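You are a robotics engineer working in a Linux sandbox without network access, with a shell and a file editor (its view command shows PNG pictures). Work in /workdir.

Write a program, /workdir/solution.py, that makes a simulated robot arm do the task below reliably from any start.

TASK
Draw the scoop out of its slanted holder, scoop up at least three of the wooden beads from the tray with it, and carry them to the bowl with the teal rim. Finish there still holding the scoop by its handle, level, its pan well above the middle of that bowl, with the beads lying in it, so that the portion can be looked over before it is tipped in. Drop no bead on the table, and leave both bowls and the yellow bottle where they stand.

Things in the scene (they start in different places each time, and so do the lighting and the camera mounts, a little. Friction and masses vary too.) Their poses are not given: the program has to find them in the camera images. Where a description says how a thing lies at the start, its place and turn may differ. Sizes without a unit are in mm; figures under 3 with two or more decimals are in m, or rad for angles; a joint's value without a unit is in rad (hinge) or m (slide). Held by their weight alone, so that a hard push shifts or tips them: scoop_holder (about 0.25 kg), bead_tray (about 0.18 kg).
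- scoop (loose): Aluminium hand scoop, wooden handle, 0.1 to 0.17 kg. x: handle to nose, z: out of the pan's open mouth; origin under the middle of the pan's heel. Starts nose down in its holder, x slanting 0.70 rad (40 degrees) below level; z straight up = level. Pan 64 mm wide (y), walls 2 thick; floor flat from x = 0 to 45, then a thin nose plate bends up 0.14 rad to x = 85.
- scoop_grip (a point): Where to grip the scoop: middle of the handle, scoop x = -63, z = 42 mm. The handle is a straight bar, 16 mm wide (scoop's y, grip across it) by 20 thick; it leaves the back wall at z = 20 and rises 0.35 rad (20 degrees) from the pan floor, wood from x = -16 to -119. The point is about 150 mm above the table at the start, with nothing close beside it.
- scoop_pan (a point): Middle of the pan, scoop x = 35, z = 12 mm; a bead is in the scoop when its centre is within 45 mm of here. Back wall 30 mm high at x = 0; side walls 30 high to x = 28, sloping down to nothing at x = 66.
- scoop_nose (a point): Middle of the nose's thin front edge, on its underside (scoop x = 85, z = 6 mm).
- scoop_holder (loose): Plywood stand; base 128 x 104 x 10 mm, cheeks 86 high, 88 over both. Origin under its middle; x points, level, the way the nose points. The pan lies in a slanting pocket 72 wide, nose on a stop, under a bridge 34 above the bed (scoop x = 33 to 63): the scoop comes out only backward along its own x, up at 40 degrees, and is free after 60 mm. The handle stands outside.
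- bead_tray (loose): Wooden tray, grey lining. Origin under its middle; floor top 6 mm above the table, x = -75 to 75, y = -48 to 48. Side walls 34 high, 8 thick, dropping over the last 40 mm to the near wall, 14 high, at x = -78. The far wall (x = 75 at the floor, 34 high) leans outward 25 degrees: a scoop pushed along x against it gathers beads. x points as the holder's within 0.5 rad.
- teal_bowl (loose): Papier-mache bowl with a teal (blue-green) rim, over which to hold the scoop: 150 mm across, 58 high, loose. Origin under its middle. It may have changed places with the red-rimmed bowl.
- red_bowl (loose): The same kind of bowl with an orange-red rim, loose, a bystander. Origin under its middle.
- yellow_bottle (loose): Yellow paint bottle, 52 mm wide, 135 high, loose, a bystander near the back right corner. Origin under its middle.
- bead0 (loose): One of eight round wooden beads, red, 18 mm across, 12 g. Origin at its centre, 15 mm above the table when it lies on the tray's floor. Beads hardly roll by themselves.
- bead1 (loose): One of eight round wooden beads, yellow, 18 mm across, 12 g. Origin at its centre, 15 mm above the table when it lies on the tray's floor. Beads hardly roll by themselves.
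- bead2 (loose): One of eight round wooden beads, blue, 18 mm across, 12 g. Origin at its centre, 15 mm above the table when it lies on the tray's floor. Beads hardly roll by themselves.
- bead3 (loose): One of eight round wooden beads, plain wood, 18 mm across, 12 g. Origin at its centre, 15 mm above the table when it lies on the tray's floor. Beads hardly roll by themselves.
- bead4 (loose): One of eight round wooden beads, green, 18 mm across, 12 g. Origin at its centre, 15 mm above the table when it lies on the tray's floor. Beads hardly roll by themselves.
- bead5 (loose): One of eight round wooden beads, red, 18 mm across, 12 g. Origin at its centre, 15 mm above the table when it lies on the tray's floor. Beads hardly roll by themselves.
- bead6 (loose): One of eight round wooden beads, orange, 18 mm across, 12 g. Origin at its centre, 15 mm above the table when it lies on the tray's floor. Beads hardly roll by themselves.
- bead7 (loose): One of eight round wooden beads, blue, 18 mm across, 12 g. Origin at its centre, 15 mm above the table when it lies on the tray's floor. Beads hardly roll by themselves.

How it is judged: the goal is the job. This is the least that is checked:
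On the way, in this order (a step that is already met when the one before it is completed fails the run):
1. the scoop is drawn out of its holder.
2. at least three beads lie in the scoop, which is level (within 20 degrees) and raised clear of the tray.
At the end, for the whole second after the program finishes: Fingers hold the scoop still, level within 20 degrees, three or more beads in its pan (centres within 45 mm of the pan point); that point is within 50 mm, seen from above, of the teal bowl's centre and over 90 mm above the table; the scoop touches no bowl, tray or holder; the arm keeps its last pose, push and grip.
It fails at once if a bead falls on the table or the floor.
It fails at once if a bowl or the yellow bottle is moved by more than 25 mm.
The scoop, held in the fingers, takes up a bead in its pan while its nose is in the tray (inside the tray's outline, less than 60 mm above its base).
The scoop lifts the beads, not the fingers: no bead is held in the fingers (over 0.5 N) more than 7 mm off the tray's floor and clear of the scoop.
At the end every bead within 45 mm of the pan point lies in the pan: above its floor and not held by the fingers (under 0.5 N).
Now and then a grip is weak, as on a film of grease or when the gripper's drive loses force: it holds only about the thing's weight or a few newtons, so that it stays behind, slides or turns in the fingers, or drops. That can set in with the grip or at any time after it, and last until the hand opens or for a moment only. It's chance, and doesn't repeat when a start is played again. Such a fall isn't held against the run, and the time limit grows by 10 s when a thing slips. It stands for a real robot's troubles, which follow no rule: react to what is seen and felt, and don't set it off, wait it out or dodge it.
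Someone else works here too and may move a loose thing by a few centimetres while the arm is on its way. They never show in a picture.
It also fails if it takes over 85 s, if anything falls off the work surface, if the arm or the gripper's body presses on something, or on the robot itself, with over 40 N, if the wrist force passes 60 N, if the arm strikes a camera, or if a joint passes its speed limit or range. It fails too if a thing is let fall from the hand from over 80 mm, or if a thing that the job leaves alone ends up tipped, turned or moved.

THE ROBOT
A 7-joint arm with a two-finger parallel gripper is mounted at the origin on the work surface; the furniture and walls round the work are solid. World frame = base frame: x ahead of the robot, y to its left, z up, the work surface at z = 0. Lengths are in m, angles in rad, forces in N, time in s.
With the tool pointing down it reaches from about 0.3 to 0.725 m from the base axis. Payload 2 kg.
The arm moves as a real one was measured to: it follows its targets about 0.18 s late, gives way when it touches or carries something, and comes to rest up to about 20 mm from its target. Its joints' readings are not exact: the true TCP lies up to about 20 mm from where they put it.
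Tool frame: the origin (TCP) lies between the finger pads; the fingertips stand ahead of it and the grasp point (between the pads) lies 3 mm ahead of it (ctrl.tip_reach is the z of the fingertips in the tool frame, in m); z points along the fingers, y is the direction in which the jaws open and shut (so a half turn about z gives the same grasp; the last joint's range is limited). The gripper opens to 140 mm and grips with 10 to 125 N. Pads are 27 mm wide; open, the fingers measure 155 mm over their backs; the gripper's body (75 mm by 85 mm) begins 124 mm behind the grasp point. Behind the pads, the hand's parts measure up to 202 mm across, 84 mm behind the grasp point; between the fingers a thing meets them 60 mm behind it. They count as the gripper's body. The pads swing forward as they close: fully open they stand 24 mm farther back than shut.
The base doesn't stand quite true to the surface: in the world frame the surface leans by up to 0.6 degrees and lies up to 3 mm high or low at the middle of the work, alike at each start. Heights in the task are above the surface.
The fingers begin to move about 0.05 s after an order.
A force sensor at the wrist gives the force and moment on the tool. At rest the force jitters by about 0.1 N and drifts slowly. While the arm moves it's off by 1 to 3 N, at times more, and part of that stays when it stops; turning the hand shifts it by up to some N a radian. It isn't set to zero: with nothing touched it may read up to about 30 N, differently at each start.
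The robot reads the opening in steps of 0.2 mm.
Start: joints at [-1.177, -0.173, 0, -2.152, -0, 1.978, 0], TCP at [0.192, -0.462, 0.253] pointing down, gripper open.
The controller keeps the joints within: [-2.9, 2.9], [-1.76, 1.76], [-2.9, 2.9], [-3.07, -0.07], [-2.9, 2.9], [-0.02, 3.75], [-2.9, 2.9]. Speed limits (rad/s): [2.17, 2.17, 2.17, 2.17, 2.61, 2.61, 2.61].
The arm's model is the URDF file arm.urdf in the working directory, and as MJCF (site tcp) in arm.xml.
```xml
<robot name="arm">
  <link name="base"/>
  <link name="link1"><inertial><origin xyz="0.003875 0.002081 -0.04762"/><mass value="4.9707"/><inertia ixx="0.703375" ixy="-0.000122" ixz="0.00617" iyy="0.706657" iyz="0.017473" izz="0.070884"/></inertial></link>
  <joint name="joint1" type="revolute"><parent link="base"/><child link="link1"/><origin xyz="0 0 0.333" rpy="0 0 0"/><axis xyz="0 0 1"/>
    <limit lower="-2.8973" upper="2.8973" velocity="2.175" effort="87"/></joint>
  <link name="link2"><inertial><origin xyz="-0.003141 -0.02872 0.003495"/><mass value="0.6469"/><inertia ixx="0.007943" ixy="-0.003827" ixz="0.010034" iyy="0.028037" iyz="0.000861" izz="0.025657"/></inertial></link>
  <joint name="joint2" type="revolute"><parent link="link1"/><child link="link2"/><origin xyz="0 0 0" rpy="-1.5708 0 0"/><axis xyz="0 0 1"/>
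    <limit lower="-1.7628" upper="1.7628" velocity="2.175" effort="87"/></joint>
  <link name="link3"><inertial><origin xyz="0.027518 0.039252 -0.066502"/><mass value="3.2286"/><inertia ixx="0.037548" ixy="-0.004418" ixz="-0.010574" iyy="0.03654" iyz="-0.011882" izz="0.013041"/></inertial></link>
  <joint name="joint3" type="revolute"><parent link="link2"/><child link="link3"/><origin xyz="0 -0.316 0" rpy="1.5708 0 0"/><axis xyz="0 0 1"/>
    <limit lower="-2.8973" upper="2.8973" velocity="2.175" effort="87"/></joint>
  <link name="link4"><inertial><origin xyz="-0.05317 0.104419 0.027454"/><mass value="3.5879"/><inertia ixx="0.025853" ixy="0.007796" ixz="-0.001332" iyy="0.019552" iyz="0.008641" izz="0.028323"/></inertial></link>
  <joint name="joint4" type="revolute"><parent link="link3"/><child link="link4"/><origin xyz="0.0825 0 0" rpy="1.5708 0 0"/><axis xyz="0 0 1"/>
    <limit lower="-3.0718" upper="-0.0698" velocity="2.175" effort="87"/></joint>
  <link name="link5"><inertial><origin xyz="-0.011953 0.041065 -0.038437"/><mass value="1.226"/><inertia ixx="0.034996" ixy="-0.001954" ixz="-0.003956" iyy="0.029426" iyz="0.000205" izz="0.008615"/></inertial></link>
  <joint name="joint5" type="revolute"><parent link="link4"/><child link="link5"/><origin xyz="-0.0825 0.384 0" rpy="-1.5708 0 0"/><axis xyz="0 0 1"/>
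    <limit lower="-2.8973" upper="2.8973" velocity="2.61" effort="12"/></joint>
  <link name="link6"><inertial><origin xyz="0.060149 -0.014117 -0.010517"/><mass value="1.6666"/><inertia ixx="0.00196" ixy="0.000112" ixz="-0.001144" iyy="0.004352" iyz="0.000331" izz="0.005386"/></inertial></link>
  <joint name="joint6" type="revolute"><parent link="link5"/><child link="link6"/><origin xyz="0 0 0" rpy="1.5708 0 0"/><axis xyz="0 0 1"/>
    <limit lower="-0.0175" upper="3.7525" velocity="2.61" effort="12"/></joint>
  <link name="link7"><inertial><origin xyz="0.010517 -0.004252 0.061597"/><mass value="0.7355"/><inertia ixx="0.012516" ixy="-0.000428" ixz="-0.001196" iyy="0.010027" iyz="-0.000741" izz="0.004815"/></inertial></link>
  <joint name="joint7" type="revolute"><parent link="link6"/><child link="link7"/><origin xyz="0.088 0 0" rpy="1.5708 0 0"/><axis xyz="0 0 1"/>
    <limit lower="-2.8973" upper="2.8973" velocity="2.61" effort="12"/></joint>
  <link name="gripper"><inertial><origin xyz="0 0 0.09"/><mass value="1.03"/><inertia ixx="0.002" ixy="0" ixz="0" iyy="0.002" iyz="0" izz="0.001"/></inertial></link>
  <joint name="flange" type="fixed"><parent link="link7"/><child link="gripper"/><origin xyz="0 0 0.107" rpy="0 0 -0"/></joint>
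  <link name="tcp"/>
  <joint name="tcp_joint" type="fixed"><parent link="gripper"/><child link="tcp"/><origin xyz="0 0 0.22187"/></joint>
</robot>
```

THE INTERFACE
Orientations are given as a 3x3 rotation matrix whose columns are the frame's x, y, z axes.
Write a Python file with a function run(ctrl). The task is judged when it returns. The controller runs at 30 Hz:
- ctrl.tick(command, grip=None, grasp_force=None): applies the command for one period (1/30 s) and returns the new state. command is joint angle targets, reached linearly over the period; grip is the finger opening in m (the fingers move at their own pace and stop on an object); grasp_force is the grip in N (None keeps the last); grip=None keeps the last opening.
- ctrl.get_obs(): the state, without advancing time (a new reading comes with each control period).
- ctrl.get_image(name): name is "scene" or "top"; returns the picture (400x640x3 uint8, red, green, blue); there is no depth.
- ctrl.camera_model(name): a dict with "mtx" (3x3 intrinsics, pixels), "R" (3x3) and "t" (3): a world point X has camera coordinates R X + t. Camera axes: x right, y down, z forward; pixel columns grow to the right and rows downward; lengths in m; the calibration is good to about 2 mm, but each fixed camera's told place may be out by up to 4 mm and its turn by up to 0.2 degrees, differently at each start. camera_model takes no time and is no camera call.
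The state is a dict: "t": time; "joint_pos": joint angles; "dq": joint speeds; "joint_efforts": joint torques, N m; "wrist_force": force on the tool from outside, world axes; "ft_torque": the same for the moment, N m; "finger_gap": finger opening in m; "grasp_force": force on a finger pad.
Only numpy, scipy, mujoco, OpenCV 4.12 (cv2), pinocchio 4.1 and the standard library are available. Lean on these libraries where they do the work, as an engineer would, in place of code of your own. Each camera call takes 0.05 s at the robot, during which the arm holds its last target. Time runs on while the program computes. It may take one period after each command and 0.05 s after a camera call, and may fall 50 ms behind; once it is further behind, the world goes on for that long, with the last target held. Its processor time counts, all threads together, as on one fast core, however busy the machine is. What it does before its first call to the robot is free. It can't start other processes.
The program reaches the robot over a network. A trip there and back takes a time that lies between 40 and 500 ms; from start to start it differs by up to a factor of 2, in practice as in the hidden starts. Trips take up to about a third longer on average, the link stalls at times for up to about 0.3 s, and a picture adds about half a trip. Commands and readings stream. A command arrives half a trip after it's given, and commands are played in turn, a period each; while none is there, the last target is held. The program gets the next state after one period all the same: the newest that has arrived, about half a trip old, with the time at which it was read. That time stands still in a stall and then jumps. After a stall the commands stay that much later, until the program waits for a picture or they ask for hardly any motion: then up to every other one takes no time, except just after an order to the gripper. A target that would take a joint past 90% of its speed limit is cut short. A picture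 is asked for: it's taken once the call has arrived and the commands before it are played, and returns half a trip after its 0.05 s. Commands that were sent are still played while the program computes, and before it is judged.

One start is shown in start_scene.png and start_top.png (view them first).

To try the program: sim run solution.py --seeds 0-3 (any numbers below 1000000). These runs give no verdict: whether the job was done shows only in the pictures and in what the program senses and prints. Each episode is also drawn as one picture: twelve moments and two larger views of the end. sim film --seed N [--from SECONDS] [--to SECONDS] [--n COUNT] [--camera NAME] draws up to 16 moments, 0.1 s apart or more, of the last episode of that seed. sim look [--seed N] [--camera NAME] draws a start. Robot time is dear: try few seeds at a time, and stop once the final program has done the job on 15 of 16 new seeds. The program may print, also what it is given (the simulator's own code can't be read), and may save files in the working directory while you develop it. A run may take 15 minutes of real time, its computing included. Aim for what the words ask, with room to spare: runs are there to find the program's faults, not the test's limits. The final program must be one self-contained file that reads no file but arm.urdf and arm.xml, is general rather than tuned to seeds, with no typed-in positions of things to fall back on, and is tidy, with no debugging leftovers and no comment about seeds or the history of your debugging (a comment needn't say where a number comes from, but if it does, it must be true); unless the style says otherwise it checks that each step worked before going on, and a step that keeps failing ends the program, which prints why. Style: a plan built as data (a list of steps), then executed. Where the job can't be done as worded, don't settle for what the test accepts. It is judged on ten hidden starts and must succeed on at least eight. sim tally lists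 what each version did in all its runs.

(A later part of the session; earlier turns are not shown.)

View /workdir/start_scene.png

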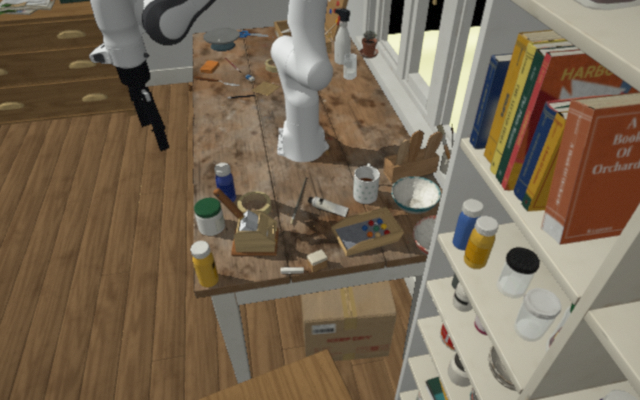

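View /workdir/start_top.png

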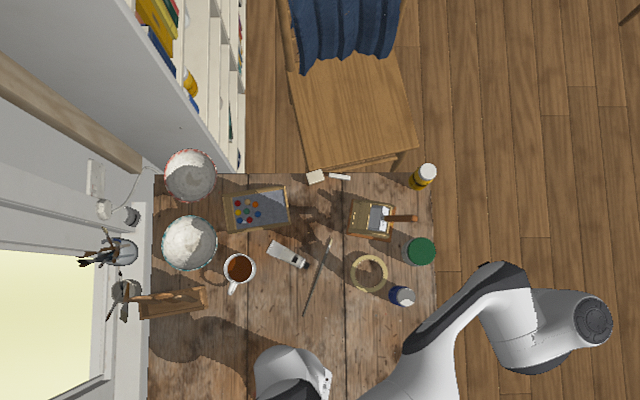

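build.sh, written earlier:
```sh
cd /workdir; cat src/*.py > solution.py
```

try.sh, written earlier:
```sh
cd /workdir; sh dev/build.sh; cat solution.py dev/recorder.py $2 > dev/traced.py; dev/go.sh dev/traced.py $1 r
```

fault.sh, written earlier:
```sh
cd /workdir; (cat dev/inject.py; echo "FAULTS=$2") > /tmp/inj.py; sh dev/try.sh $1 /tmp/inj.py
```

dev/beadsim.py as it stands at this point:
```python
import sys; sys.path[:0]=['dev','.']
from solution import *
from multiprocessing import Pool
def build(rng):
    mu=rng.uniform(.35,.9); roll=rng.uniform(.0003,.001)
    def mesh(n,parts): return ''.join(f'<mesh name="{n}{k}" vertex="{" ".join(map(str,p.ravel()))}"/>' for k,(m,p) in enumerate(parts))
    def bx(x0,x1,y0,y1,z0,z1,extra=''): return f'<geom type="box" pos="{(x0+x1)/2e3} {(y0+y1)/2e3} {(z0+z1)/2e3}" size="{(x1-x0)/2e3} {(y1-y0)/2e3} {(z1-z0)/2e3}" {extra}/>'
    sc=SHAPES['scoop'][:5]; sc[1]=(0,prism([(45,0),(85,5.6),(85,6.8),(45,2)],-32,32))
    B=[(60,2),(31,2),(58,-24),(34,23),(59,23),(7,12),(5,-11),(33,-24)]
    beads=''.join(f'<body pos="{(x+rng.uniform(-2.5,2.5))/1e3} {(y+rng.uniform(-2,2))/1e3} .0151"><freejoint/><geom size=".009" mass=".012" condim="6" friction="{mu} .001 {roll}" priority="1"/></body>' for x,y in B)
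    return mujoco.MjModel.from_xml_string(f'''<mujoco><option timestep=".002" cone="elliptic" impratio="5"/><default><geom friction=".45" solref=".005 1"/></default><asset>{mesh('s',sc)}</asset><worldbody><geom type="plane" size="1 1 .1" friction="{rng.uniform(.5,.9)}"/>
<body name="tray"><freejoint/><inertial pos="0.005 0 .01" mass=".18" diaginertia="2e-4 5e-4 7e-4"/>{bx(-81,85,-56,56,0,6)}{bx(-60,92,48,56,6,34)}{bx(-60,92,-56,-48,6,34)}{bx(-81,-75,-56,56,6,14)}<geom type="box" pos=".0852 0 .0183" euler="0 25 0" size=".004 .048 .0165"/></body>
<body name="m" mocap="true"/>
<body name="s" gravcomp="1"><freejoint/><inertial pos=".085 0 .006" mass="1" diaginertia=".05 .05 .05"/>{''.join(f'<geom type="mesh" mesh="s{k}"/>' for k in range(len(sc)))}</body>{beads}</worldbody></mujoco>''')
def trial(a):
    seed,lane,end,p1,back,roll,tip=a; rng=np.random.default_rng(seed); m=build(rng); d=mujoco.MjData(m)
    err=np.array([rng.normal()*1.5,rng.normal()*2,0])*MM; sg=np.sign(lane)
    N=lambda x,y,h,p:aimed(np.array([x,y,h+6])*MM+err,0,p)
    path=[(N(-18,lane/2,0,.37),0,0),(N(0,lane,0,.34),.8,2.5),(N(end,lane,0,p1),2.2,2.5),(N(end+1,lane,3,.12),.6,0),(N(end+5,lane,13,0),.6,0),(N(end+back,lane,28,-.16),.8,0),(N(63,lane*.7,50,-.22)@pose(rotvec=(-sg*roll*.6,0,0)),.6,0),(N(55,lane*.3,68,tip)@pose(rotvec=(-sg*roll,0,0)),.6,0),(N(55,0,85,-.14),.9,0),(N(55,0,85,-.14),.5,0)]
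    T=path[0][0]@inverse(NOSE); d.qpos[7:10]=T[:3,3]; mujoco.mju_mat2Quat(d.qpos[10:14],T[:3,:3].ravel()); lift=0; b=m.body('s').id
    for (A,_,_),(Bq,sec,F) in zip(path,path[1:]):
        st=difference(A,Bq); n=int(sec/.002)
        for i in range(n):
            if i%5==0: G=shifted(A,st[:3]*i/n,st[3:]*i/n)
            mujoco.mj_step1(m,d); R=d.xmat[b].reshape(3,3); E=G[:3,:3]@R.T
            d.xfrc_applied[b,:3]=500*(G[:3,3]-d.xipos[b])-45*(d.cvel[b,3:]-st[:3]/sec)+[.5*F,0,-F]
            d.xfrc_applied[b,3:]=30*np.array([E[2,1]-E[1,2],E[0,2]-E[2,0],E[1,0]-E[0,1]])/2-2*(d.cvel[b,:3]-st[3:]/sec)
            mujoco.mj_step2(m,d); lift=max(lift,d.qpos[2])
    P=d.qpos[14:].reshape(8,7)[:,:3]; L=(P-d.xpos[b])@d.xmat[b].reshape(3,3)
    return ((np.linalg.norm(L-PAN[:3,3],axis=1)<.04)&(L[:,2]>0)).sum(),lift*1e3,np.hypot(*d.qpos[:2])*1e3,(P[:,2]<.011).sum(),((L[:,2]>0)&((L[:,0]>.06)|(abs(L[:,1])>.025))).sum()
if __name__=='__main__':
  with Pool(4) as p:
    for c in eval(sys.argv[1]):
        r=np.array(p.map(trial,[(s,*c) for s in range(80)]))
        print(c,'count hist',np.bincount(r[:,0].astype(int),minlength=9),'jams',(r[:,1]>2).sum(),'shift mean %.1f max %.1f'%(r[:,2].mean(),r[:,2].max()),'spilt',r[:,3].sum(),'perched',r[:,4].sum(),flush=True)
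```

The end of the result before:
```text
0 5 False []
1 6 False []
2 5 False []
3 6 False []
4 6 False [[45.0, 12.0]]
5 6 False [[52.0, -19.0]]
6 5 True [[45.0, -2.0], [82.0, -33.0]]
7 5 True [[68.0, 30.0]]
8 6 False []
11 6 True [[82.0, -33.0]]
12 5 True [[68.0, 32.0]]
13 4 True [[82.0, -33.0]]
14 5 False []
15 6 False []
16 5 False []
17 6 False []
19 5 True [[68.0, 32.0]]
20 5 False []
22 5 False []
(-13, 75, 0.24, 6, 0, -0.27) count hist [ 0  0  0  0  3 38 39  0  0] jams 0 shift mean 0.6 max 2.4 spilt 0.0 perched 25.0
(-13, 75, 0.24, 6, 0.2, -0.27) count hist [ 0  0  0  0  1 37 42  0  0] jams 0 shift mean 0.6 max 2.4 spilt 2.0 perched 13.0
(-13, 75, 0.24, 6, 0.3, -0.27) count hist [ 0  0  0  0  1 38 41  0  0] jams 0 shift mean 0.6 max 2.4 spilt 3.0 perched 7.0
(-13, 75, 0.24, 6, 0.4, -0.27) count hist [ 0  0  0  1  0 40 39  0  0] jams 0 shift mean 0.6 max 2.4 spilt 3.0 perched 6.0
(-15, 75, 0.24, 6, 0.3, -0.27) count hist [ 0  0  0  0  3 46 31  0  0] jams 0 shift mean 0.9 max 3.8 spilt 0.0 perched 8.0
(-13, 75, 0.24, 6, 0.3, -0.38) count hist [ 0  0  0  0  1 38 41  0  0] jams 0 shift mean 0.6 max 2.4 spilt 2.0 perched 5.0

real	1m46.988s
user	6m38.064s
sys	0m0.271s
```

```bash
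cd /workdir; export OPENBLAS_NUM_THREADS=1; python - <<'E'
s=open('dev/beadsim.py').read()
a=s.index("def trial(")
s=s[:a]+'''
def trial(a):
    seed,lane,tail=a; rng=np.random.default_rng(seed); m=build(rng); d=mujoco.MjData(m); end=75
    err=np.array([rng.normal()*1.5,rng.normal()*1.5,0])*MM; sg=np.sign(lane)
    N=lambda x,y,h,p,r=0:aimed(np.array([x,y*sg,h+6])*MM+err,0,p)@pose(rotvec=(-sg*r,0,0)); l=abs(lane)
    path=[(N(-18,l*.8,0,.37),0,0),(N(-6,l,0,.37),.6,2.5),(N(end,l,0,.24),2.2,2.5),(N(end+1,l,3,.13),.6,0),(N(end+5,l,14,0),.5,0)]+[(N(*w[:5]),w[5],0) for w in tail]
    T=path[0][0]@inverse(NOSE); d.qpos[7:10]=T[:3,3]; mujoco.mju_mat2Quat(d.qpos[10:14],T[:3,:3].ravel()); lift=0; b=m.body('s').id; hist=[]; fall=0
    for (A,_,_),(Bq,sec,F) in zip(path,path[1:]):
        st=difference(A,Bq); n=int(sec/.002)
        for i in range(n):
            if i%5==0: G=shifted(A,st[:3]*i/n,st[3:]*i/n)
            mujoco.mj_step1(m,d); R=d.xmat[b].reshape(3,3); E=G[:3,:3]@R.T
            d.xfrc_applied[b,:3]=500*(G[:3,3]-d.xipos[b])-45*(d.cvel[b,3:]-st[:3]/sec)+[.5*F,0,-F]
            d.xfrc_applied[b,3:]=30*np.array([E[2,1]-E[1,2],E[0,2]-E[2,0],E[1,0]-E[0,1]])/2-2*(d.cvel[b,:3]-st[3:]/sec)
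            mujoco.mj_step2(m,d); lift=max(lift,d.qpos[2])
            if i%5==0: fall=max(fall,-d.qvel[14::6].min())
        P=d.qpos[14:].reshape(8,7)[:,:3]; L=(P-d.xpos[b])@d.xmat[b].reshape(3,3); hist.append(np.round(L*1e3).astype(int))
    bad=(L[:,2]>0)&((L[:,0]>.062)|(abs(L[:,1])>.025)); sp=P[:,2]<.011
    if len(sys.argv)>2:
        for k in np.where(bad|sp)[0]: print(seed,'spilt' if sp[k] else 'perch',[h[k].tolist() for h in hist[3:]],np.round(P[k]*1e3))
    return ((np.linalg.norm(L-PAN[:3,3],axis=1)<.04)&(L[:,2]>0)).sum(),lift*1e3,np.hypot(*d.qpos[:2])*1e3,sp.sum(),bad.sum(),fall
if __name__=='__main__':
  with Pool(4) as p:
    for c in eval(sys.argv[1]):
        r=np.array(p.map(trial,[(s,*c) for s in range(100)]))
        print(c,'\\n   count hist',np.bincount(r[:,0].astype(int),minlength=9),'jams',(r[:,1]>2).sum(),'shift max %.1f'%r[:,2].max(),'spilt',r[:,3].sum(),'perched',r[:,4].sum(),'falls >30mm',(r[:,5]>.77).sum(),flush=True)
'''
open('dev/beadsim.py','w').write(s)
E
python dev/beadsim.py "[(-13,[(81,13,29,-.16,0,.7),(63,9,50,-.22,.18,.6),(55,4,68,-.27,.3,.6),(55,0,85,-.14,0,.9),(55,0,85,-.14,0,.5)])]" v
```

```text
(-13, [(81, 13, 29, -0.16, 0, 0.7), (63, 9, 50, -0.22, 0.18, 0.6), (55, 4, 68, -0.27, 0.3, 0.6), (55, 0, 85, -0.14, 0, 0.9), (55, 0, 85, -0.14, 0, 0.5)]) 
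   count hist [ 0  0  0  1  0 42 57  0  0] jams 0 shift max 3.1 spilt 2.0 perched 4.0 falls >30mm 1
95 spilt [[73, -27, 14], [68, -26, 14], [68, -27, 14], [69, -33, 14], [61, -79, -72], [61, -79, -72]] [ 41. -78.   9.]
28 spilt [[73, -26, 14], [68, -26, 14], [68, -26, 14], [68, -27, 14], [60, -81, -72], [60, -81, -72]] [ 41. -80.   9.]
57 perch [[73, 9, 14], [73, 9, 14], [73, 9, 14], [73, 9, 14], [72, 9, 14], [72, 9, 14]] [42.  7. 96.]
57 perch [[74, -9, 15], [74, -9, 15], [74, -9, 15], [74, -9, 15], [74, -9, 15], [74, -9, 15]] [ 45. -10.  97.]
57 perch [[67, 26, 14], [67, 26, 14], [67, 26, 14], [67, 26, 14], [67, 26, 14], [67, 26, 14]] [38. 25. 95.]
57 perch [[66, -25, 14], [66, -25, 14], [66, -25, 14], [66, -25, 14], [67, -25, 14], [67, -26, 14]] [ 38. -27.  95.]
```

```bash
cd /workdir; export OPENBLAS_NUM_THREADS=1; python - <<'E'
s=open('dev/beadsim.py').read()
s=s.replace("seed,lane,tail=a","seed,lane,tail,roll,tip=a")
s=s.replace("    for (A,_,_),(Bq,sec,F) in zip(path,path[1:]):\n","    tries=0;k=0\n    while k+1<len(path):\n        (A,_,_),(Bq,sec,F)=path[k:k+2]; k+=1\n")
s=s.replace("    bad=(L","""        bad=(L[:,2]>0)&((L[:,0]>.062)|((abs(L[:,1])>.025)&(L[:,0]>.045)))
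        if k+1==len(path) and bad.any() and tries<2:
            tries+=1; sides=set(np.sign(L[bad&(abs(L[:,1])>.018),1])); side=sides.pop() if len(sides)==1 else 0
            path+=[(N(55,-side*sg*4,75,tip,-sg*side*roll),1.,0),(N(55,-side*sg*4,75,tip,-sg*side*roll),.2,0),(path[-1][0],1.,0),(path[-1][0],.4,0)]
    _=(L""").replace("bad.sum(),fall","bad.any(),fall,tries").replace("flush=True","'tries',np.bincount(r[:,6].astype(int)),flush=True").replace("range(100)","range(160)")
open('dev/beadsim.py','w').write(s)
E
python dev/beadsim.py "[(l,[(81,-l,29,-.16,0,.7),(63,10,52,tip0,0,.6),(55,6,68,tip0,0,.4),(55,6,68,-.14,0,.5),(55,6,68,-.14,0,.5)],r,t) for l,tip0,r,t in ((-13,-.27,.35,-.3),(-14.5,-.27,.35,-.3),(-14.5,-.33,.3,-.38))]" v | cut -c1-250
```

```text
(-13, [(81, 13, 29, -0.16, 0, 0.7), (63, 10, 52, -0.27, 0, 0.6), (55, 6, 68, -0.27, 0, 0.4), (55, 6, 68, -0.14, 0, 0.5), (55, 6, 68, -0.14, 0, 0.5)], 0.35, -0.3) 
   count hist [  0   0   0   0   1  58 101   0   0] jams 0 shift max 5.0 spilt 0.0 perched 2.0 falls >30mm 0 tries [140  18   2]
(-14.5, [(81, 14.5, 29, -0.16, 0, 0.7), (63, 10, 52, -0.27, 0, 0.6), (55, 6, 68, -0.27, 0, 0.4), (55, 6, 68, -0.14, 0, 0.5), (55, 6, 68, -0.14, 0, 0.5)], 0.35, -0.3) 
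   count hist [ 0  0  0  0  2 76 82  0  0] jams 0 shift max 5.2 spilt 0.0 perched 2.0 falls >30mm 0 tries [134  24   2]
(-14.5, [(81, 14.5, 29, -0.16, 0, 0.7), (63, 10, 52, -0.33, 0, 0.6), (55, 6, 68, -0.33, 0, 0.4), (55, 6, 68, -0.14, 0, 0.5), (55, 6, 68, -0.14, 0, 0.5)], 0.3, -0.38) 
   count hist [ 0  0  0  0  1 76 83  0  0] jams 0 shift max 5.2 spilt 0.0 perched 1.0 falls >30mm 0 tries [135  23   2]
144 perch [[75, 9, 15], [74, 9, 15], [74, 9, 15], [74, 9, 15], [74, 9, 15], [74, 9, 15], [74, 9, 15], [74, 9, 15], [74, 9, 15], [74, 10, 15], [74, 10, 14], [73, 10, 14], [73, 10, 14], [73, 10, 14]] [41.  6. 79.]
144 perch [[74, -9, 15], [74, -9, 15], [74, -9, 15], [74, -9, 15], [74, -9, 15], [74, -9, 14], [74, -9, 14], [73, -9, 14], [73, -8, 14], [73, -8, 14], [73, -8, 14], [72, -8, 14], [72, -8, 14], [71, -8, 14]] [ 40. -12.  79.]
144 perch [[67, 25, 14], [67, 25, 14], [67, 26, 14], [67, 26, 14], [67, 26, 14], [67, 26, 14], [67, 26, 14], [67, 26, 14], [68, 26, 14], [68, 26, 14], [68, 27, 14], [68, 27, 14], [68, 27, 14], [68, 27, 14]] [37. 23. 78.]
144 perch [[67, -25, 14], [66, -25, 14], [66, -25, 14], [66, -25, 14], [66, -25, 14], [66, -25, 14], [66, -25, 14], [66, -25, 14], [67, -25, 14], [67, -25, 14], [67, -25, 14], [67, -25, 14], [67, -25, 14], [67, -26, 14]] [ 36. -29.  78.]
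57 perch [[73, 9, 14], [73, 9, 14], [73, 9, 15], [73, 9, 14], [73, 9, 14], [73, 9, 14], [73, 9, 14], [73, 9, 14], [72, 9, 14], [72, 9, 14], [71, 9, 14], [71, 9, 14], [70, 9, 14], [70, 9, 14]] [40.  2. 78.]
57 perch [[74, -9, 15], [74, -9, 15], [74, -9, 15], [74, -9, 15], [74, -9, 15], [74, -9, 15], [74, -9, 15], [74, -9, 15], [74, -9, 14], [74, -9, 14], [73, -8, 14], [73, -8, 14], [73, -8, 14], [73, -8, 14]] [ 43. -15.  79.]
57 perch [[67, 26, 14], [67, 26, 14], [67, 26, 14], [68, 26, 14], [68, 26, 14], [68, 26, 14], [68, 27, 14], [68, 27, 14], [68, 27, 14], [68, 27, 14], [68, 27, 14], [68, 27, 14], [68, 27, 14], [68, 27, 14]] [39. 20. 78.]
57 perch [[66, -25, 14], [66, -25, 14], [66, -25, 14], [66, -25, 14], [66, -25, 14], [66, -25, 14], [66, -25, 14], [66, -25, 14], [66, -25, 14], [66, -25, 14], [66, -25, 14], [66, -25, 14], [67, -25, 14], [67, -25, 14]] [ 37. -33.  78.]
143 perch [[79, 9, 15], [73, 9, 14], [73, 9, 14], [73, 9, 14], [73, 9, 14], [73, 9, 14], [73, 10, 14], [73, 10, 14], [73, 10, 14], [73, 10, 14], [72, 10, 14], [72, 10, 14], [72, 9, 14], [63, 9, 13]] [32.  0. 77.]
143 perch [[70, 27, 14], [68, 26, 14], [68, 27, 14], [68, 27, 14], [68, 27, 14], [68, 27, 14], [68, 27, 14], [68, 27, 14], [68, 27, 14], [68, 27, 14], [68, 27, 14], [68, 27, 14], [68, 27, 14], [68, 27, 14]] [36. 18. 78.]
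68 perch [[78, 9, 15], [73, 9, 14], [73, 9, 14], [73, 9, 14], [73, 9, 14], [73, 9, 14], [73, 9, 14], [73, 9, 14], [73, 9, 14], [73, 9, 14], [73, 9, 14], [73, 9, 14], [73, 9, 14], [73, 9, 14]] [43.  3. 79.]
68 perch [[78, -9, 15], [75, -9, 15], [75, -9, 15], [75, -9, 15], [75, -9, 15], [75, -9, 15], [75, -9, 15], [75, -9, 15], [75, -9, 15], [75, -9, 15], [74, -9, 15], [74, -9, 15], [74, -9, 15], [74, -9, 14]] [ 43. -15.  79.]
68 perch [[72, 26, 14], [67, 26, 14], [67, 26, 14], [67, 26, 14], [67, 26, 14], [67, 26, 14], [67, 26, 14], [67, 26, 14], [67, 26, 14], [67, 26, 14], [67, 26, 14], [67, 26, 14], [68, 26, 14], [68, 26, 14]] [37. 20. 78.]
144 perch [[75, 9, 15], [74, 9, 15], [74, 9, 15], [74, 9, 15], [74, 9, 15], [74, 9, 15], [74, 9, 15], [74, 9, 15], [74, 10, 15], [74, 10, 15], [74, 10, 14], [73, 10, 14], [72, 11, 14], [70, 11, 14]] [39.  7. 79.]
144 perch [[74, -9, 15], [74, -9, 15], [74, -9, 15], [74, -9, 15], [74, -9, 15], [74, -9, 14], [73, -8, 14], [73, -8, 14], [73, -8, 14], [73, -8, 14], [72, -8, 14], [72, -8, 14], [69, -7, 14], [67, -7, 14]] [ 36. -10.  78.]
144 perch [[67, 25, 14], [67, 25, 14], [67, 26, 14], [67, 26, 14], [67, 26, 14], [67, 26, 14], [67, 26, 14], [67, 26, 14], [68, 26, 14], [68, 26, 14], [68, 27, 14], [68, 27, 14], [69, 29, 14], [69, 29, 14]] [38. 25. 78.]
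144 perch [[67, -25, 14], [66, -25, 14], [66, -25, 14], [66, -25, 14], [66, -25, 14], [66, -25, 14], [66, -25, 14], [66, -25, 14], [66, -25, 14], [67, -25, 14], [67, -25, 14], [66, -25, 14], [66, -25, 14], [66, -24, 14]] [ 34. -28.  78.]
```

```bash
cd /workdir && cat src/d_job.py
```

```bash
cd /workdir && cat src/a_geometry.py src/c_arm.py
```

```bash
cd /workdir && cat src/b_vision.py
```

```bash
cd /workdir && cat dev/try.sh dev/fault.sh dev/recorder.py dev/audit.py dev/build.sh; ls dev data; sim tally
```

```text


# ---------------------------------------------------------------- the steps

BOTH = ("top", "scene")
UP = np.array([0.0, 0.0, 1.0])
DOWNWARD = pose(rotvec=(0, np.pi, 0))
# The hand in the scoop's frame: nearly upright at the holder, and leaning back, out of the top
# camera's way, when the scoop is level.
GRASP = GRIP @ aimed((0, 0, 0), pitch=-0.55) @ DOWNWARD @ pose((0, 0, -3 * MM))
STAND_OFF = pose((0, 0, -85 * MM))
OPENING = 56 * MM
LIGHT_GRIP = 10  # lets the handle turn between the pads
SLIP_LIMIT = 14 * MM

IN_HAND_SIGMA = [4 * MM, 0.5 * MM, 4 * MM, 0.015, 0.03, 0.01]
SLIPPED_SIGMA = [15 * MM, 1 * MM, 15 * MM, 0.03, 0.15, 0.03]
CREEP_SIGMA = [1 * MM, 0.2 * MM, 1 * MM, 0.003, 0.01, 0.003]
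RESEATED_SIGMA = [8 * MM, 2 * MM, 1.5 * MM, 0.01, 0.02, 0.015]
LYING_SIGMA = [10 * MM, 10 * MM, 8 * MM, 0.1, 0.15, 0.15]

# The scoop runs along a side wall: in the middle, beads wedge on both sides and lift the tray.
LANE = 13 * MM
PRESS = 2.5
CARRY_PITCH = -0.14
SHOW_PITCH = -0.05
SHOW_HEIGHT = 135 * MM
REST_X = 40 * MM  # of the nose, when the scoop lies in the tray
BEADS_WANTED = 3


class Job:
    """The steps. Each checks its result and raises Failed; it may return the step to go on with."""

    def __init__(self, ctrl, model):
        self.world = World(model)
        self.arm = Arm(ctrl, self.world)
        self.home = self.arm.hand()
        self.bowl = None
        self.lane = self.entry = self.entry_pitch = None
        self.gripped = None  # the scoop in the hand's frame, as it was taken
        self.in_pan = 0  # the beads last counted in the pan, or expected there

    # ---- where things are

    def scoop(self):
        return self.world.poses(self.arm.obs["joint_pos"])["scoop"]

    def held(self, point):
        """A frame of the scoop, in the hand's frame."""
        return self.world.scoop_in_parent() @ point

    def seat(self):
        return self.world.standing("holder") @ SEATED

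    def on_tray(self, x, y, height, pitch):
        return self.world.standing("tray") @ aimed((x, y, TRAY_FLOOR + height), pitch=pitch)

    def nose_in_tray(self):
        """The nose's pose from the middle of the tray's floor."""
        return inverse(self.on_tray(0, 0, 0, 0)) @ self.scoop() @ NOSE

    def is_over_tray(self):
        x, y, _ = self.nose_in_tray()[:3, 3]
        return -TRAY_END < x < TRAY_END + 20 * MM and abs(y) < 35 * MM

    def is_in_holder(self):
        x, y, z = (inverse(self.seat()) @ self.scoop() @ NOSE)[:3, 3]
        return -8 * MM < x < 100 * MM and abs(y) < 15 * MM and -10 * MM < z < 25 * MM

    def over_bowl(self):
        # Headed so that the hand stays on the robot's side, clear of the furniture behind.
        heading = min(np.pi / 2, np.arctan2(self.bowl[1], self.bowl[0]) + 0.85)
        return aimed(self.bowl + SHOW_HEIGHT * UP, heading, SHOW_PITCH - self.uprightness() / 2)

    def grasp(self):
        """The hand's pose at the handle, kept from lying low and from touching the table."""
        hand = self.scoop() @ GRASP
        hand = shifted(hand, turn=hand[:3, 1] * max(0, -0.1 - pitch_of(self.scoop())))
        return shifted(hand, max(0, 30 * MM - hand[2, 3]) * UP)

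    def uprightness(self):
        """How much more upright than usual the hand is on the handle, where it hides more."""
        return np.clip(-pitch_of(GRASP @ self.world.scoop_in_parent()), 0, 0.25)

    def carry_pitch(self):
        return CARRY_PITCH - self.uprightness()

    def slip(self):
        """How far the scoop has moved in the fingers, about as much as its pan has."""
        return extent(difference(self.gripped @ GRIP, self.held(GRIP)) * (1, 1, 1, 0.6, 0.6, 0.6))

    # ---- seeing

    def locate(self, views, name, points, yaws, area=WORK_AREA):
        score, place = self.world.search(views, points, yaws, 7 * MM, area)
        if score < 0.55:
            raise Failed(f"the {name} is not to be seen")
        self.world.reset(name, place)

    def has_moved(self, views, name):
        """Whether a thing's outline no longer lies where it was."""
        outlines = [o for view in views for o in self.world.outlines(view, [name])]
        here = sum(o.best_shift(1)[1] for o in outlines)
        return here < max(0.85 * sum(o.best_shift(18)[1] for o in outlines),
                          0.3 * sum(len(o.points) for o in outlines))

    def refind(self, views, name, points):
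        """Seeks a thing again near its old place if it has left it, and says whether it had."""
        if not self.has_moved(views, name):
            self.world.loosen(name, [1.5 * MM, 1.5 * MM, 0.015])
            return False
        *place, yaw = self.world.x[BLOCK[name]]
        self.locate(views, name, points, yaw + np.arange(-0.6, 0.61, 0.1), np.add(place, [[-0.09], [0.09]]))
        return True

    def fit(self, views, reach):
        self.world.loosen("hand", [0.7 * MM] * 3)
        return self.world.fit(views, reach)

    def see_grasp(self, views, hand_reach=4):
        """Fits the open fingers and the scoop before them; returns how well the fingers show."""
        reach = {"scoop": 7, **dict.fromkeys(FINGERS, hand_reach)}
        if self.world.scoop_parent == "holder":
            self.refind(views, "holder", HOLDER_PROBES)
            reach["holder"] = 5
        support = self.fit(views, reach)
        if support["scoop"] < 0.45:
            raise Failed("the scoop is not where it was")
        if self.world.scoop_parent == "table":
            self.in_pan = len(self.beads_in_pan(views[0]))
        return max(support[finger] for finger in FINGERS)

    def look_at_grasp(self):
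        # Over the holder the arm hides everything from the top camera.
        self.see_grasp(self.arm.look(*(["scene"] if self.world.scoop_parent == "holder" else BOTH)))

    def see_held(self, views, tray=False):
        """Fits the scoop in the fingers, and the tray if asked; says whether the tray has moved."""
        if not self.arm.grip_firm():
            raise Failed("the grip gave way")
        reach = dict.fromkeys(("scoop", *FINGERS), 3)
        self.world.loosen("scoop", CREEP_SIGMA)
        before = self.world.x.copy(), self.world.cov.copy()
        if self.fit(views, reach)["scoop"] < 0.38 or self.slip() > SLIP_LIMIT:
            self.world.x, self.world.cov = before
            raise Failed("the scoop has slipped in the fingers")
        return tray and self.see_tray(views)

    def see_tray(self, views):
        before = self.world.standing("tray")
        self.refind(views, "tray", TRAY_PROBES)
        if self.world.fit(views, {"tray": 5}, 2)["tray"] < 0.3:
            raise Failed("the tray does not show clearly")
        return extent(difference(before, self.world.standing("tray"))) > 8 * MM

    def seek_held(self, views):
        """Finds how far the scoop has turned and slid between the pads."""
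        def score(base):
            self.world.attach_scoop("hand", base, SLIPPED_SIGMA)
            if (self.scoop() @ NOSE)[2, 3] < -20 * MM:
                return -np.inf
            return sum(o.evidence(6) for view in views for o in self.world.outlines(view, ["scoop"]))

        along_handle = HANDLE_ROOT[:3, 0]
        score(max((pose(rotvec=(0, turn, 0)) @ self.gripped @ pose(slide * MM * along_handle)
                   for turn in np.arange(-0.6, 1.7, 0.12) for slide in (-44, -22, 0, 22, 44)), key=score))
        if self.world.fit(views, {"scoop": 6}, 4)["scoop"] < 0.35:
            raise Failed("the scoop is not to be seen in the fingers")

    def find_bowl(self, view):
        """Seeks the teal rim: anywhere the first time, after that near where it was."""
        area = WORK_AREA if self.bowl is None else self.bowl[:2] + [[-0.06], [0.06]]
        score, (x, y, _) = self.world.search([view], BOWL_PROBES, [0], 2 * MM, area)
        if score < (0.65 if self.bowl is None else 0.59):  # a plain surface scores 0.5
            raise Failed("the teal bowl is not to be seen")
        self.bowl = apply(self.world.table(), (x, y, 0))

    def beads_in_pan(self, view):
        frame = self.scoop() @ pose((0, 0, 2 * MM + BEAD_RADIUS))
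        return self.world.beads([view], frame, (7 * MM, -24 * MM), (62 * MM, 24 * MM))

    def bead_on_nose(self, views):
        """Whether a bead lies beyond the side walls' reach; two views tell it from one in the tray."""
        frame = self.scoop() @ pose((0, 0, 5 * MM + BEAD_RADIUS))
        beads = self.world.beads(views, frame, (45 * MM, -33 * MM), (83 * MM, 33 * MM))
        return ((beads[:, 0] > 62 * MM) | (np.abs(beads[:, 1]) > 27 * MM)).any()

    def choose_stroke(self, view):
        """Picks the lane that holds more beads, and a place before them to set the nose down."""
        beads = self.world.beads([view], self.on_tray(0, 0, BEAD_RADIUS, 0), (-67 * MM, -40 * MM), (69 * MM, 40 * MM))
        if len(beads) < BEADS_WANTED:
            raise Failed(f"only {len(beads)} beads show in the tray")
        caught = {y: ramp(np.abs(beads[:, 1] - y), 38 * MM, 22 * MM) for y in (LANE, -LANE)}
        self.lane = max(caught, key=lambda y: caught[y].sum())
        nearest = beads[np.abs(beads[:, 1] - self.lane) < 45 * MM, 0].min()
        self.entry = np.clip(nearest - 22 * MM, -55 * MM, 10 * MM)
        # Steep enough for the pan's underside to clear the near wall.
        self.entry_pitch = max(0.33, np.arctan2(22 * MM, self.entry + TRAY_END))

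    # ---- fetching the scoop

    def survey(self):
        views = self.arm.look(*BOTH)
        self.locate(views, "holder", HOLDER_PROBES, np.arange(0, 2 * np.pi, 0.2))
        self.locate(views[:1], "tray", TRAY_PROBES, yaw_of(self.seat()) + np.arange(-0.7, 0.71, 0.1))
        support = self.world.fit(views, {"holder": 5, "scoop": 5, "tray": 5}, 4)
        if min(support.values()) < 0.45:
            raise Failed("the holder, the scoop and the tray do not all show clearly")
        self.choose_stroke(views[0])
        self.find_bowl(views[0])

    def sight_hand(self):
        """Shows the fingers to both cameras above the holder, which tells the joints' errors."""
        above = apply(self.world.standing("holder"), (-0.03, 0, 0.28))
        self.arm.tick(grip=OPENING)
        self.arm.move(aimed(above, np.pi / 2, -0.65) @ DOWNWARD, 0.22)
        if self.see_grasp(self.arm.look(*BOTH), hand_reach=13) < 0.5:
            raise Failed("the fingers are not to be seen")

    def approach(self):
        self.arm.move(self.grasp() @ STAND_OFF, 0.18)
        self.look_at_grasp()

    def straddle(self):
        self.arm.tare()
        self.arm.follow([self.grasp() @ STAND_OFF, self.grasp()], 0.09)

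    def align(self):
        self.look_at_grasp()
        offset = inverse(self.arm.target()) @ self.grasp()
        if abs(offset[1, 3]) > 12 * MM or extent(difference(np.eye(4), offset)) > 30 * MM:
            raise Failed("the handle is not between the fingers")
        if extent(difference(np.eye(4), offset)) > 3 * MM:
            self.arm.move(self.grasp(), 0.06)
            self.arm.rest()
        self.arm.settle(self.grasp())

    def grip(self):
        arm = self.arm
        for opening in np.r_[np.linspace(OPENING, 28 * MM, 6), np.linspace(26 * MM, 12 * MM, 10), 0]:
            arm.tick(grip=opening, grasp_force=GRIP_FORCE)
        arm.wait(arm.delay + 0.2)
        for _ in range(12):
            if not arm.grip_firm():
                arm.tick()
        if not arm.grip_firm() or arm.obs["finger_gap"] > HANDLE_WIDTH + 2 * MM:
            raise Failed("the fingers have not closed firmly on the handle")
        # The pads centre and square the handle; along them it lies as it was seen.
        nominal = inverse(GRASP) @ GRIP
        seen = inverse(arm.hand() @ nominal) @ self.scoop() @ GRIP
        self.gripped = nominal @ aimed(seen[:3, 3] * (1, 0, 1), pitch=pitch_of(seen)) @ inverse(GRIP)
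        was_lying = self.world.scoop_parent != "holder"
        self.world.attach_scoop("hand", self.gripped, IN_HAND_SIGMA)
        arm.watch_grip = True
        if was_lying:
            return "carry on"

    def draw(self):
        self.arm.move(shifted(self.arm.target(), self.seat()[:3, :3] @ (-78 * MM, 0, 4 * MM)), 0.06)
        self.see_held(self.arm.look("scene"))
        self.arm.move(shifted(self.arm.target(), 50 * MM * UP), 0.12)

    # ---- scooping

    def sight_tray(self):
        """Shows the level scoop to both cameras at the tray's near end, and finds the beads."""
        nose = self.on_tray(-0.04, 0, 0.105, 0)
        # Turned no further than the y axis, the arm stays out of the top camera's way.
        self.arm.move(aimed(nose[:3, 3], min(yaw_of(nose), np.pi / 2), self.carry_pitch()), 0.2, self.held(NOSE))
        views = self.arm.look(*BOTH)
        self.see_held(views, tray=True)
        self.choose_stroke(views[0])

    def lower(self):
        self.arm.move(self.on_tray(self.entry, 0.5 * self.lane, 45 * MM, self.entry_pitch), 0.15, self.held(NOSE))
        if self.see_held(self.arm.look("scene"), tray=True):
            raise Failed("the tray has moved")

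    def touch_down(self):
        """Feels for the tray's floor with the nose, and corrects the heights by it."""
        arm, nose = self.arm, self.held(NOSE)
        near = self.on_tray(self.entry, 0.8 * self.lane, 12 * MM, self.entry_pitch)
        arm.move(near, 0.06, nose)
        arm.rest()
        arm.settle(near, nose)
        arm.wait(0.2)
        arm.tare()
        for depth in (14, 18, 22):
            arm.move(shifted(near, -depth * MM * UP), 0.03, nose)
            arm.rest()
            arm.wait(0.15)
            if arm.force()[2] > 1.0:
                break
        else:
            raise Failed("the nose does not meet the tray's floor")
        if self.see_held(arm.look("scene"), tray=True):
            raise Failed("the tray has moved")
        if self.nose_in_tray()[2, 3] > 8 * MM:
            raise Failed("the scoop has met something above the tray's floor")
        self.world.loosen("hand", [0, 0, 3 * MM])
        self.world.measure(lambda: self.nose_in_tray()[2:3, 3] / (1.5 * MM))

    def stroke(self):
        """Slides the nose under the beads to the far wall, then up that wall while tipping back."""
        arm, nose = self.arm, self.held(NOSE)
        push = PRESS * self.world.standing("tray")[:3, :3] @ (0.5, 0, -1)

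        def ease_off(progress):
            arm.push = push * ramp(progress, 0.3, 0.1)

        self.in_pan = BEADS_WANTED
        arm.push = push
        arm.follow([self.on_tray(self.entry + 12 * MM, self.lane, 0, self.entry_pitch),
                    self.on_tray(TRAY_END, self.lane, 0, 0.24)], 0.04, nose)
        arm.follow([self.on_tray(TRAY_END + x * MM, self.lane, height * MM, pitch)
                    for x, height, pitch in ((1, 3, 0.13), (5, 14, 0.0), (6, 29, -0.16))], 0.057, nose, ease_off)

    def lift(self):
        """Raises the scoop over the tray, rolls the beads to the heel, and counts them."""
        nose = self.held(NOSE)
        for tip_back in (-0.27, -0.42):
            clear = self.on_tray(0.065, 0.8 * self.lane, max(0.055, self.nose_in_tray()[2, 3]), -0.27)
            self.arm.follow([clear, self.on_tray(0.055, 0, 0.085, tip_back)], 0.08, nose)
            self.arm.move(self.on_tray(0.055, 0, 0.085, self.carry_pitch()), 0.08, nose)
            views = self.arm.look(*BOTH)
            self.see_held(views)
            beads = self.beads_in_pan(views[0])
            self.in_pan = len(beads)
            if (beads[:, 0] < 62 * MM).all():
                break
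        else:
            raise Failed("a bead stays on the nose", "empty the pan")
        if self.in_pan < BEADS_WANTED:
            raise Failed(f"too few beads ({self.in_pan}) lie in the pan", "empty the pan")
        self.find_bowl(views[0])

    # ---- presenting

    def carry(self):
        here, there = self.arm.target() @ self.held(PAN), self.over_bowl()
        way = difference(here, there)
        tipped = aimed(there[:3, 3], yaw_of(there), self.carry_pitch())
        self.arm.follow([shifted(here, way[:3] * (0.25, 0.25, 1), way[3:] * (0, 0, 0.25)),
                         shifted(tipped, -way[:3] * (0.1, 0.1, 0)), there], 0.12, self.held(PAN))

    def present(self):
        for _ in range(3):
            views = self.arm.look(*BOTH)
            self.see_held(views)
            self.find_bowl(views[0])
            count = len(self.beads_in_pan(views[0]))
            if count < BEADS_WANTED:
                raise Failed(f"only {count} beads show in the pan", "lift")
            error = difference(self.scoop() @ PAN, self.over_bowl())
            if np.linalg.norm(error[:3]) < 15 * MM and np.linalg.norm(error[3:5]) < 0.1:
                print(f"The scoop holds {count} beads over the teal bowl.")
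                return None
            self.arm.move(self.over_bowl(), 0.06, self.held(PAN))
        raise Failed("the pan does not come to rest over the bowl")

    # ---- recovering

    def rise(self, height, frame=np.eye(4)):
        """Takes a frame of the hand straight up to a height, unless it is there already."""
        target = self.arm.target()
        lack = height - (target @ frame)[2, 3]
        if lack > 2 * MM:
            self.arm.move(shifted(target, lack * UP), 0.12)

    def lead_loosely(self, scoop_poses):
        """Takes the scoop through poses on a support, letting it turn back between the pads."""
        pads = inverse(self.world.scoop_in_parent())[:3, 3]
        hand = scoop_poses[-1] @ GRASP
        self.arm.tick(grasp_force=LIGHT_GRIP)
        places = [np.maximum(apply(T, pads), (-np.inf, -np.inf, 40 * MM)) for T in scoop_poses]
        self.arm.follow([shifted(hand, place - hand[:3, 3]) for place in places], 0.07)

    def take_stock(self):
        """Looks at how the scoop is held after a failure, and chooses the way on."""
        self.arm.watch_grip = False
        views = self.arm.look(*BOTH)
        if self.arm.fingers_empty():
            return "find the scoop"
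        self.seek_held(views)
        if self.is_in_holder():
            return "reseat"
        # A full scoop that has only turned a little is better levelled than taken all the way back.
        under_way = self.in_pan and not self.is_over_tray()
        if not self.arm.grip_firm() or self.slip() > (40 * MM if under_way else SLIP_LIMIT):
            return "lay down"
        self.gripped = self.world.scoop_in_parent()
        self.arm.watch_grip = True
        return "carry" if under_way else "carry on"

    def carry_on(self):
        """Takes a well-held scoop up from wherever it is."""
        if self.in_pan and self.is_over_tray():
            self.rise(0.04, self.held(NOSE))
            return "lift" if self.in_pan >= BEADS_WANTED else "empty the pan"
        self.in_pan = 0
        self.rise(0.11, self.held(NOSE))
        return "sight the tray"

    def empty_pan(self):
        if self.in_pan:
            self.arm.follow([self.on_tray(0.035, 0, 0.04, 0), self.on_tray(0.03, 0, 0.025, 0.45)],
                            0.1, self.held(NOSE))
            self.arm.wait(0.4)
        self.in_pan = 0

    def reseat(self):
        rest = self.seat() @ pose((-5 * MM, 0, 1 * MM))
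        self.lead_loosely([rest])
        self.world.attach_scoop("holder", SEATED, RESEATED_SIGMA)

    def lay_down(self):
        """Lays the scoop in the tray, where no bead is lost, so that it can be gripped anew."""
        arm = self.arm
        if not self.is_over_tray() or self.nose_in_tray()[2, 3] > 50 * MM:
            pitch = pitch_of(self.nose_in_tray())
            level = self.in_pan and pitch < 0.15
            x, pitch = (REST_X, -0.05) if level else (self.entry, max(pitch, self.entry_pitch))
            path = [self.on_tray(x, 0, 0.04, pitch)]
            if not self.is_over_tray():
                here = arm.target() @ self.held(NOSE)
                path = [shifted(here, max(0, 0.105 - here[2, 3]) * UP), self.on_tray(x, 0, 0.09, pitch), *path]
            arm.follow(path, 0.14, self.held(NOSE))
            views = arm.look(*BOTH)
            if arm.fingers_empty():
                raise Failed("the scoop has fallen", "find the scoop")
            self.seek_held(views)
            self.see_tray(views)
        nose = self.nose_in_tray()
        x, y, pitch = np.clip(nose[0, 3], -50 * MM, 65 * MM), np.clip(nose[1, 3], -LANE, LANE), pitch_of(nose)
        # The nose stays put while the scoop is steep: pushed on then, it would dig in.
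        path = [self.on_tray(x, y, -2 * MM, p) for p in np.arange(pitch, 0.35, -0.2)]
        path += [self.on_tray(max(x, REST_X), y, height * MM, p) for height, p in ((0, 0.15), (5, 0)) if p < pitch or not p]
        self.lead_loosely([T @ inverse(NOSE) for T in path])
        self.world.attach_scoop("table", inverse(self.world.table()) @ path[-1] @ inverse(NOSE), LYING_SIGMA)

    def open(self):
        arm = self.arm
        arm.watch_grip = False
        if self.world.scoop_parent != "table":
            self.world.attach_scoop("holder", SEATED, RESEATED_SIGMA)
        for opening in np.linspace(arm.obs["finger_gap"], OPENING, 10):
            arm.tick(grip=opening)
        arm.wait(0.3)

    def let_go(self):
        self.open()
        self.arm.move(self.arm.target() @ STAND_OFF, 0.12)

    def find_scoop(self):
        """Clears the cameras' view and seeks the scoop: in its holder, else lying open side up."""
        self.open()
        self.rise(0.28)
        self.arm.move(shifted(self.home, (0.28 - self.home[2, 3]) * UP), 0.25)
        views = self.arm.look(*BOTH)
        self.see_tray(views)
        score, place = self.world.search(views, HOLDER_PROBES, yaw_of(self.seat()) + np.arange(-0.6, 0.61, 0.1))
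        if score > 0.75:
            self.world.reset("holder", place)
            self.world.attach_scoop("holder", SEATED, RESEATED_SIGMA)
            if min(self.world.fit(views, {"holder": 5, "scoop": 6}, 4).values()) > 0.55:
                return
        found = []
        for rest in LYING:
            _, (x, y, yaw) = self.world.search(views, lying_probes(rest), np.arange(0, 2 * np.pi, 0.2), 7 * MM)
            trial = copy.copy(self.world)
            trial.x, trial.cov = trial.x.copy(), trial.cov.copy()
            trial.attach_scoop("table", aimed((x, y, 0), yaw) @ rest, LYING_SIGMA)
            found.append((trial.fit(views, {"scoop": 6}, 4)["scoop"], trial.scoop_in_parent()))
        support, lying = max(found, key=lambda item: item[0])
        if support < 0.55 or abs(lying[2, 1]) > 0.35:
            raise Failed("the scoop does not lie where, and so that, it can be picked up")
        self.world.attach_scoop("table", lying, LYING_SIGMA)
        self.world.fit(views, {"scoop": 2}, 2)
        above = self.grasp() @ STAND_OFF
        self.arm.move(shifted(above, (0.28 - above[2, 3]) * UP), 0.22)


# ---------------------------------------------------------------- the plan

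# After a step comes the one it returns, else `then`, else the next in the list.
Step = namedtuple("Step", "name action on_failure then", defaults=[None])

PLAN = [
    Step("survey", Job.survey, "survey"),
    Step("sight the hand", Job.sight_hand, "sight the hand"),
    Step("approach", Job.approach, "find the scoop"),
    Step("straddle", Job.straddle, "let go"),
    Step("align", Job.align, "let go"),
    Step("grip", Job.grip, "open"),
    Step("draw", Job.draw, "take stock"),
    Step("sight the tray", Job.sight_tray, "take stock"),
    Step("lower", Job.lower, "take stock"),
    Step("touch down", Job.touch_down, "take stock"),
    Step("stroke", Job.stroke, "take stock"),
    Step("lift", Job.lift, "take stock"),
    Step("carry", Job.carry, "take stock"),
    Step("present", Job.present, "take stock", then="done"),

    Step("take stock", Job.take_stock, "take stock"),
    Step("empty the pan", Job.empty_pan, "take stock"),
    Step("carry on", Job.carry_on, "take stock"),
    Step("reseat", Job.reseat, "take stock"),
    Step("open", Job.open, "let go", then="align"),
    Step("lay down", Job.lay_down, "take stock", then="let go"),
    Step("let go", Job.let_go, "find the scoop", then="approach"),
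    Step("find the scoop", Job.find_scoop, "find the scoop", then="approach"),
]
MOST_FAILURES = 4


def run(ctrl):
    job = Job(ctrl, Model())
    names = [step.name for step in PLAN]
    failures = Counter()
    name = names[0]
    while name != "done":
        index = names.index(name)
        step = PLAN[index]
        try:
            name = step.action(job) or step.then or names[index + 1]
        except Failed as failure:
            failures[name] += 1
            print(f"At {job.arm.obs['t']:.1f} s the step '{name}' failed: {failure}.")
            if failures[name] == MOST_FAILURES:
                print("It keeps failing, so the job ends here unfinished.")
                return
            name = failure.resume or step.on_failure
```

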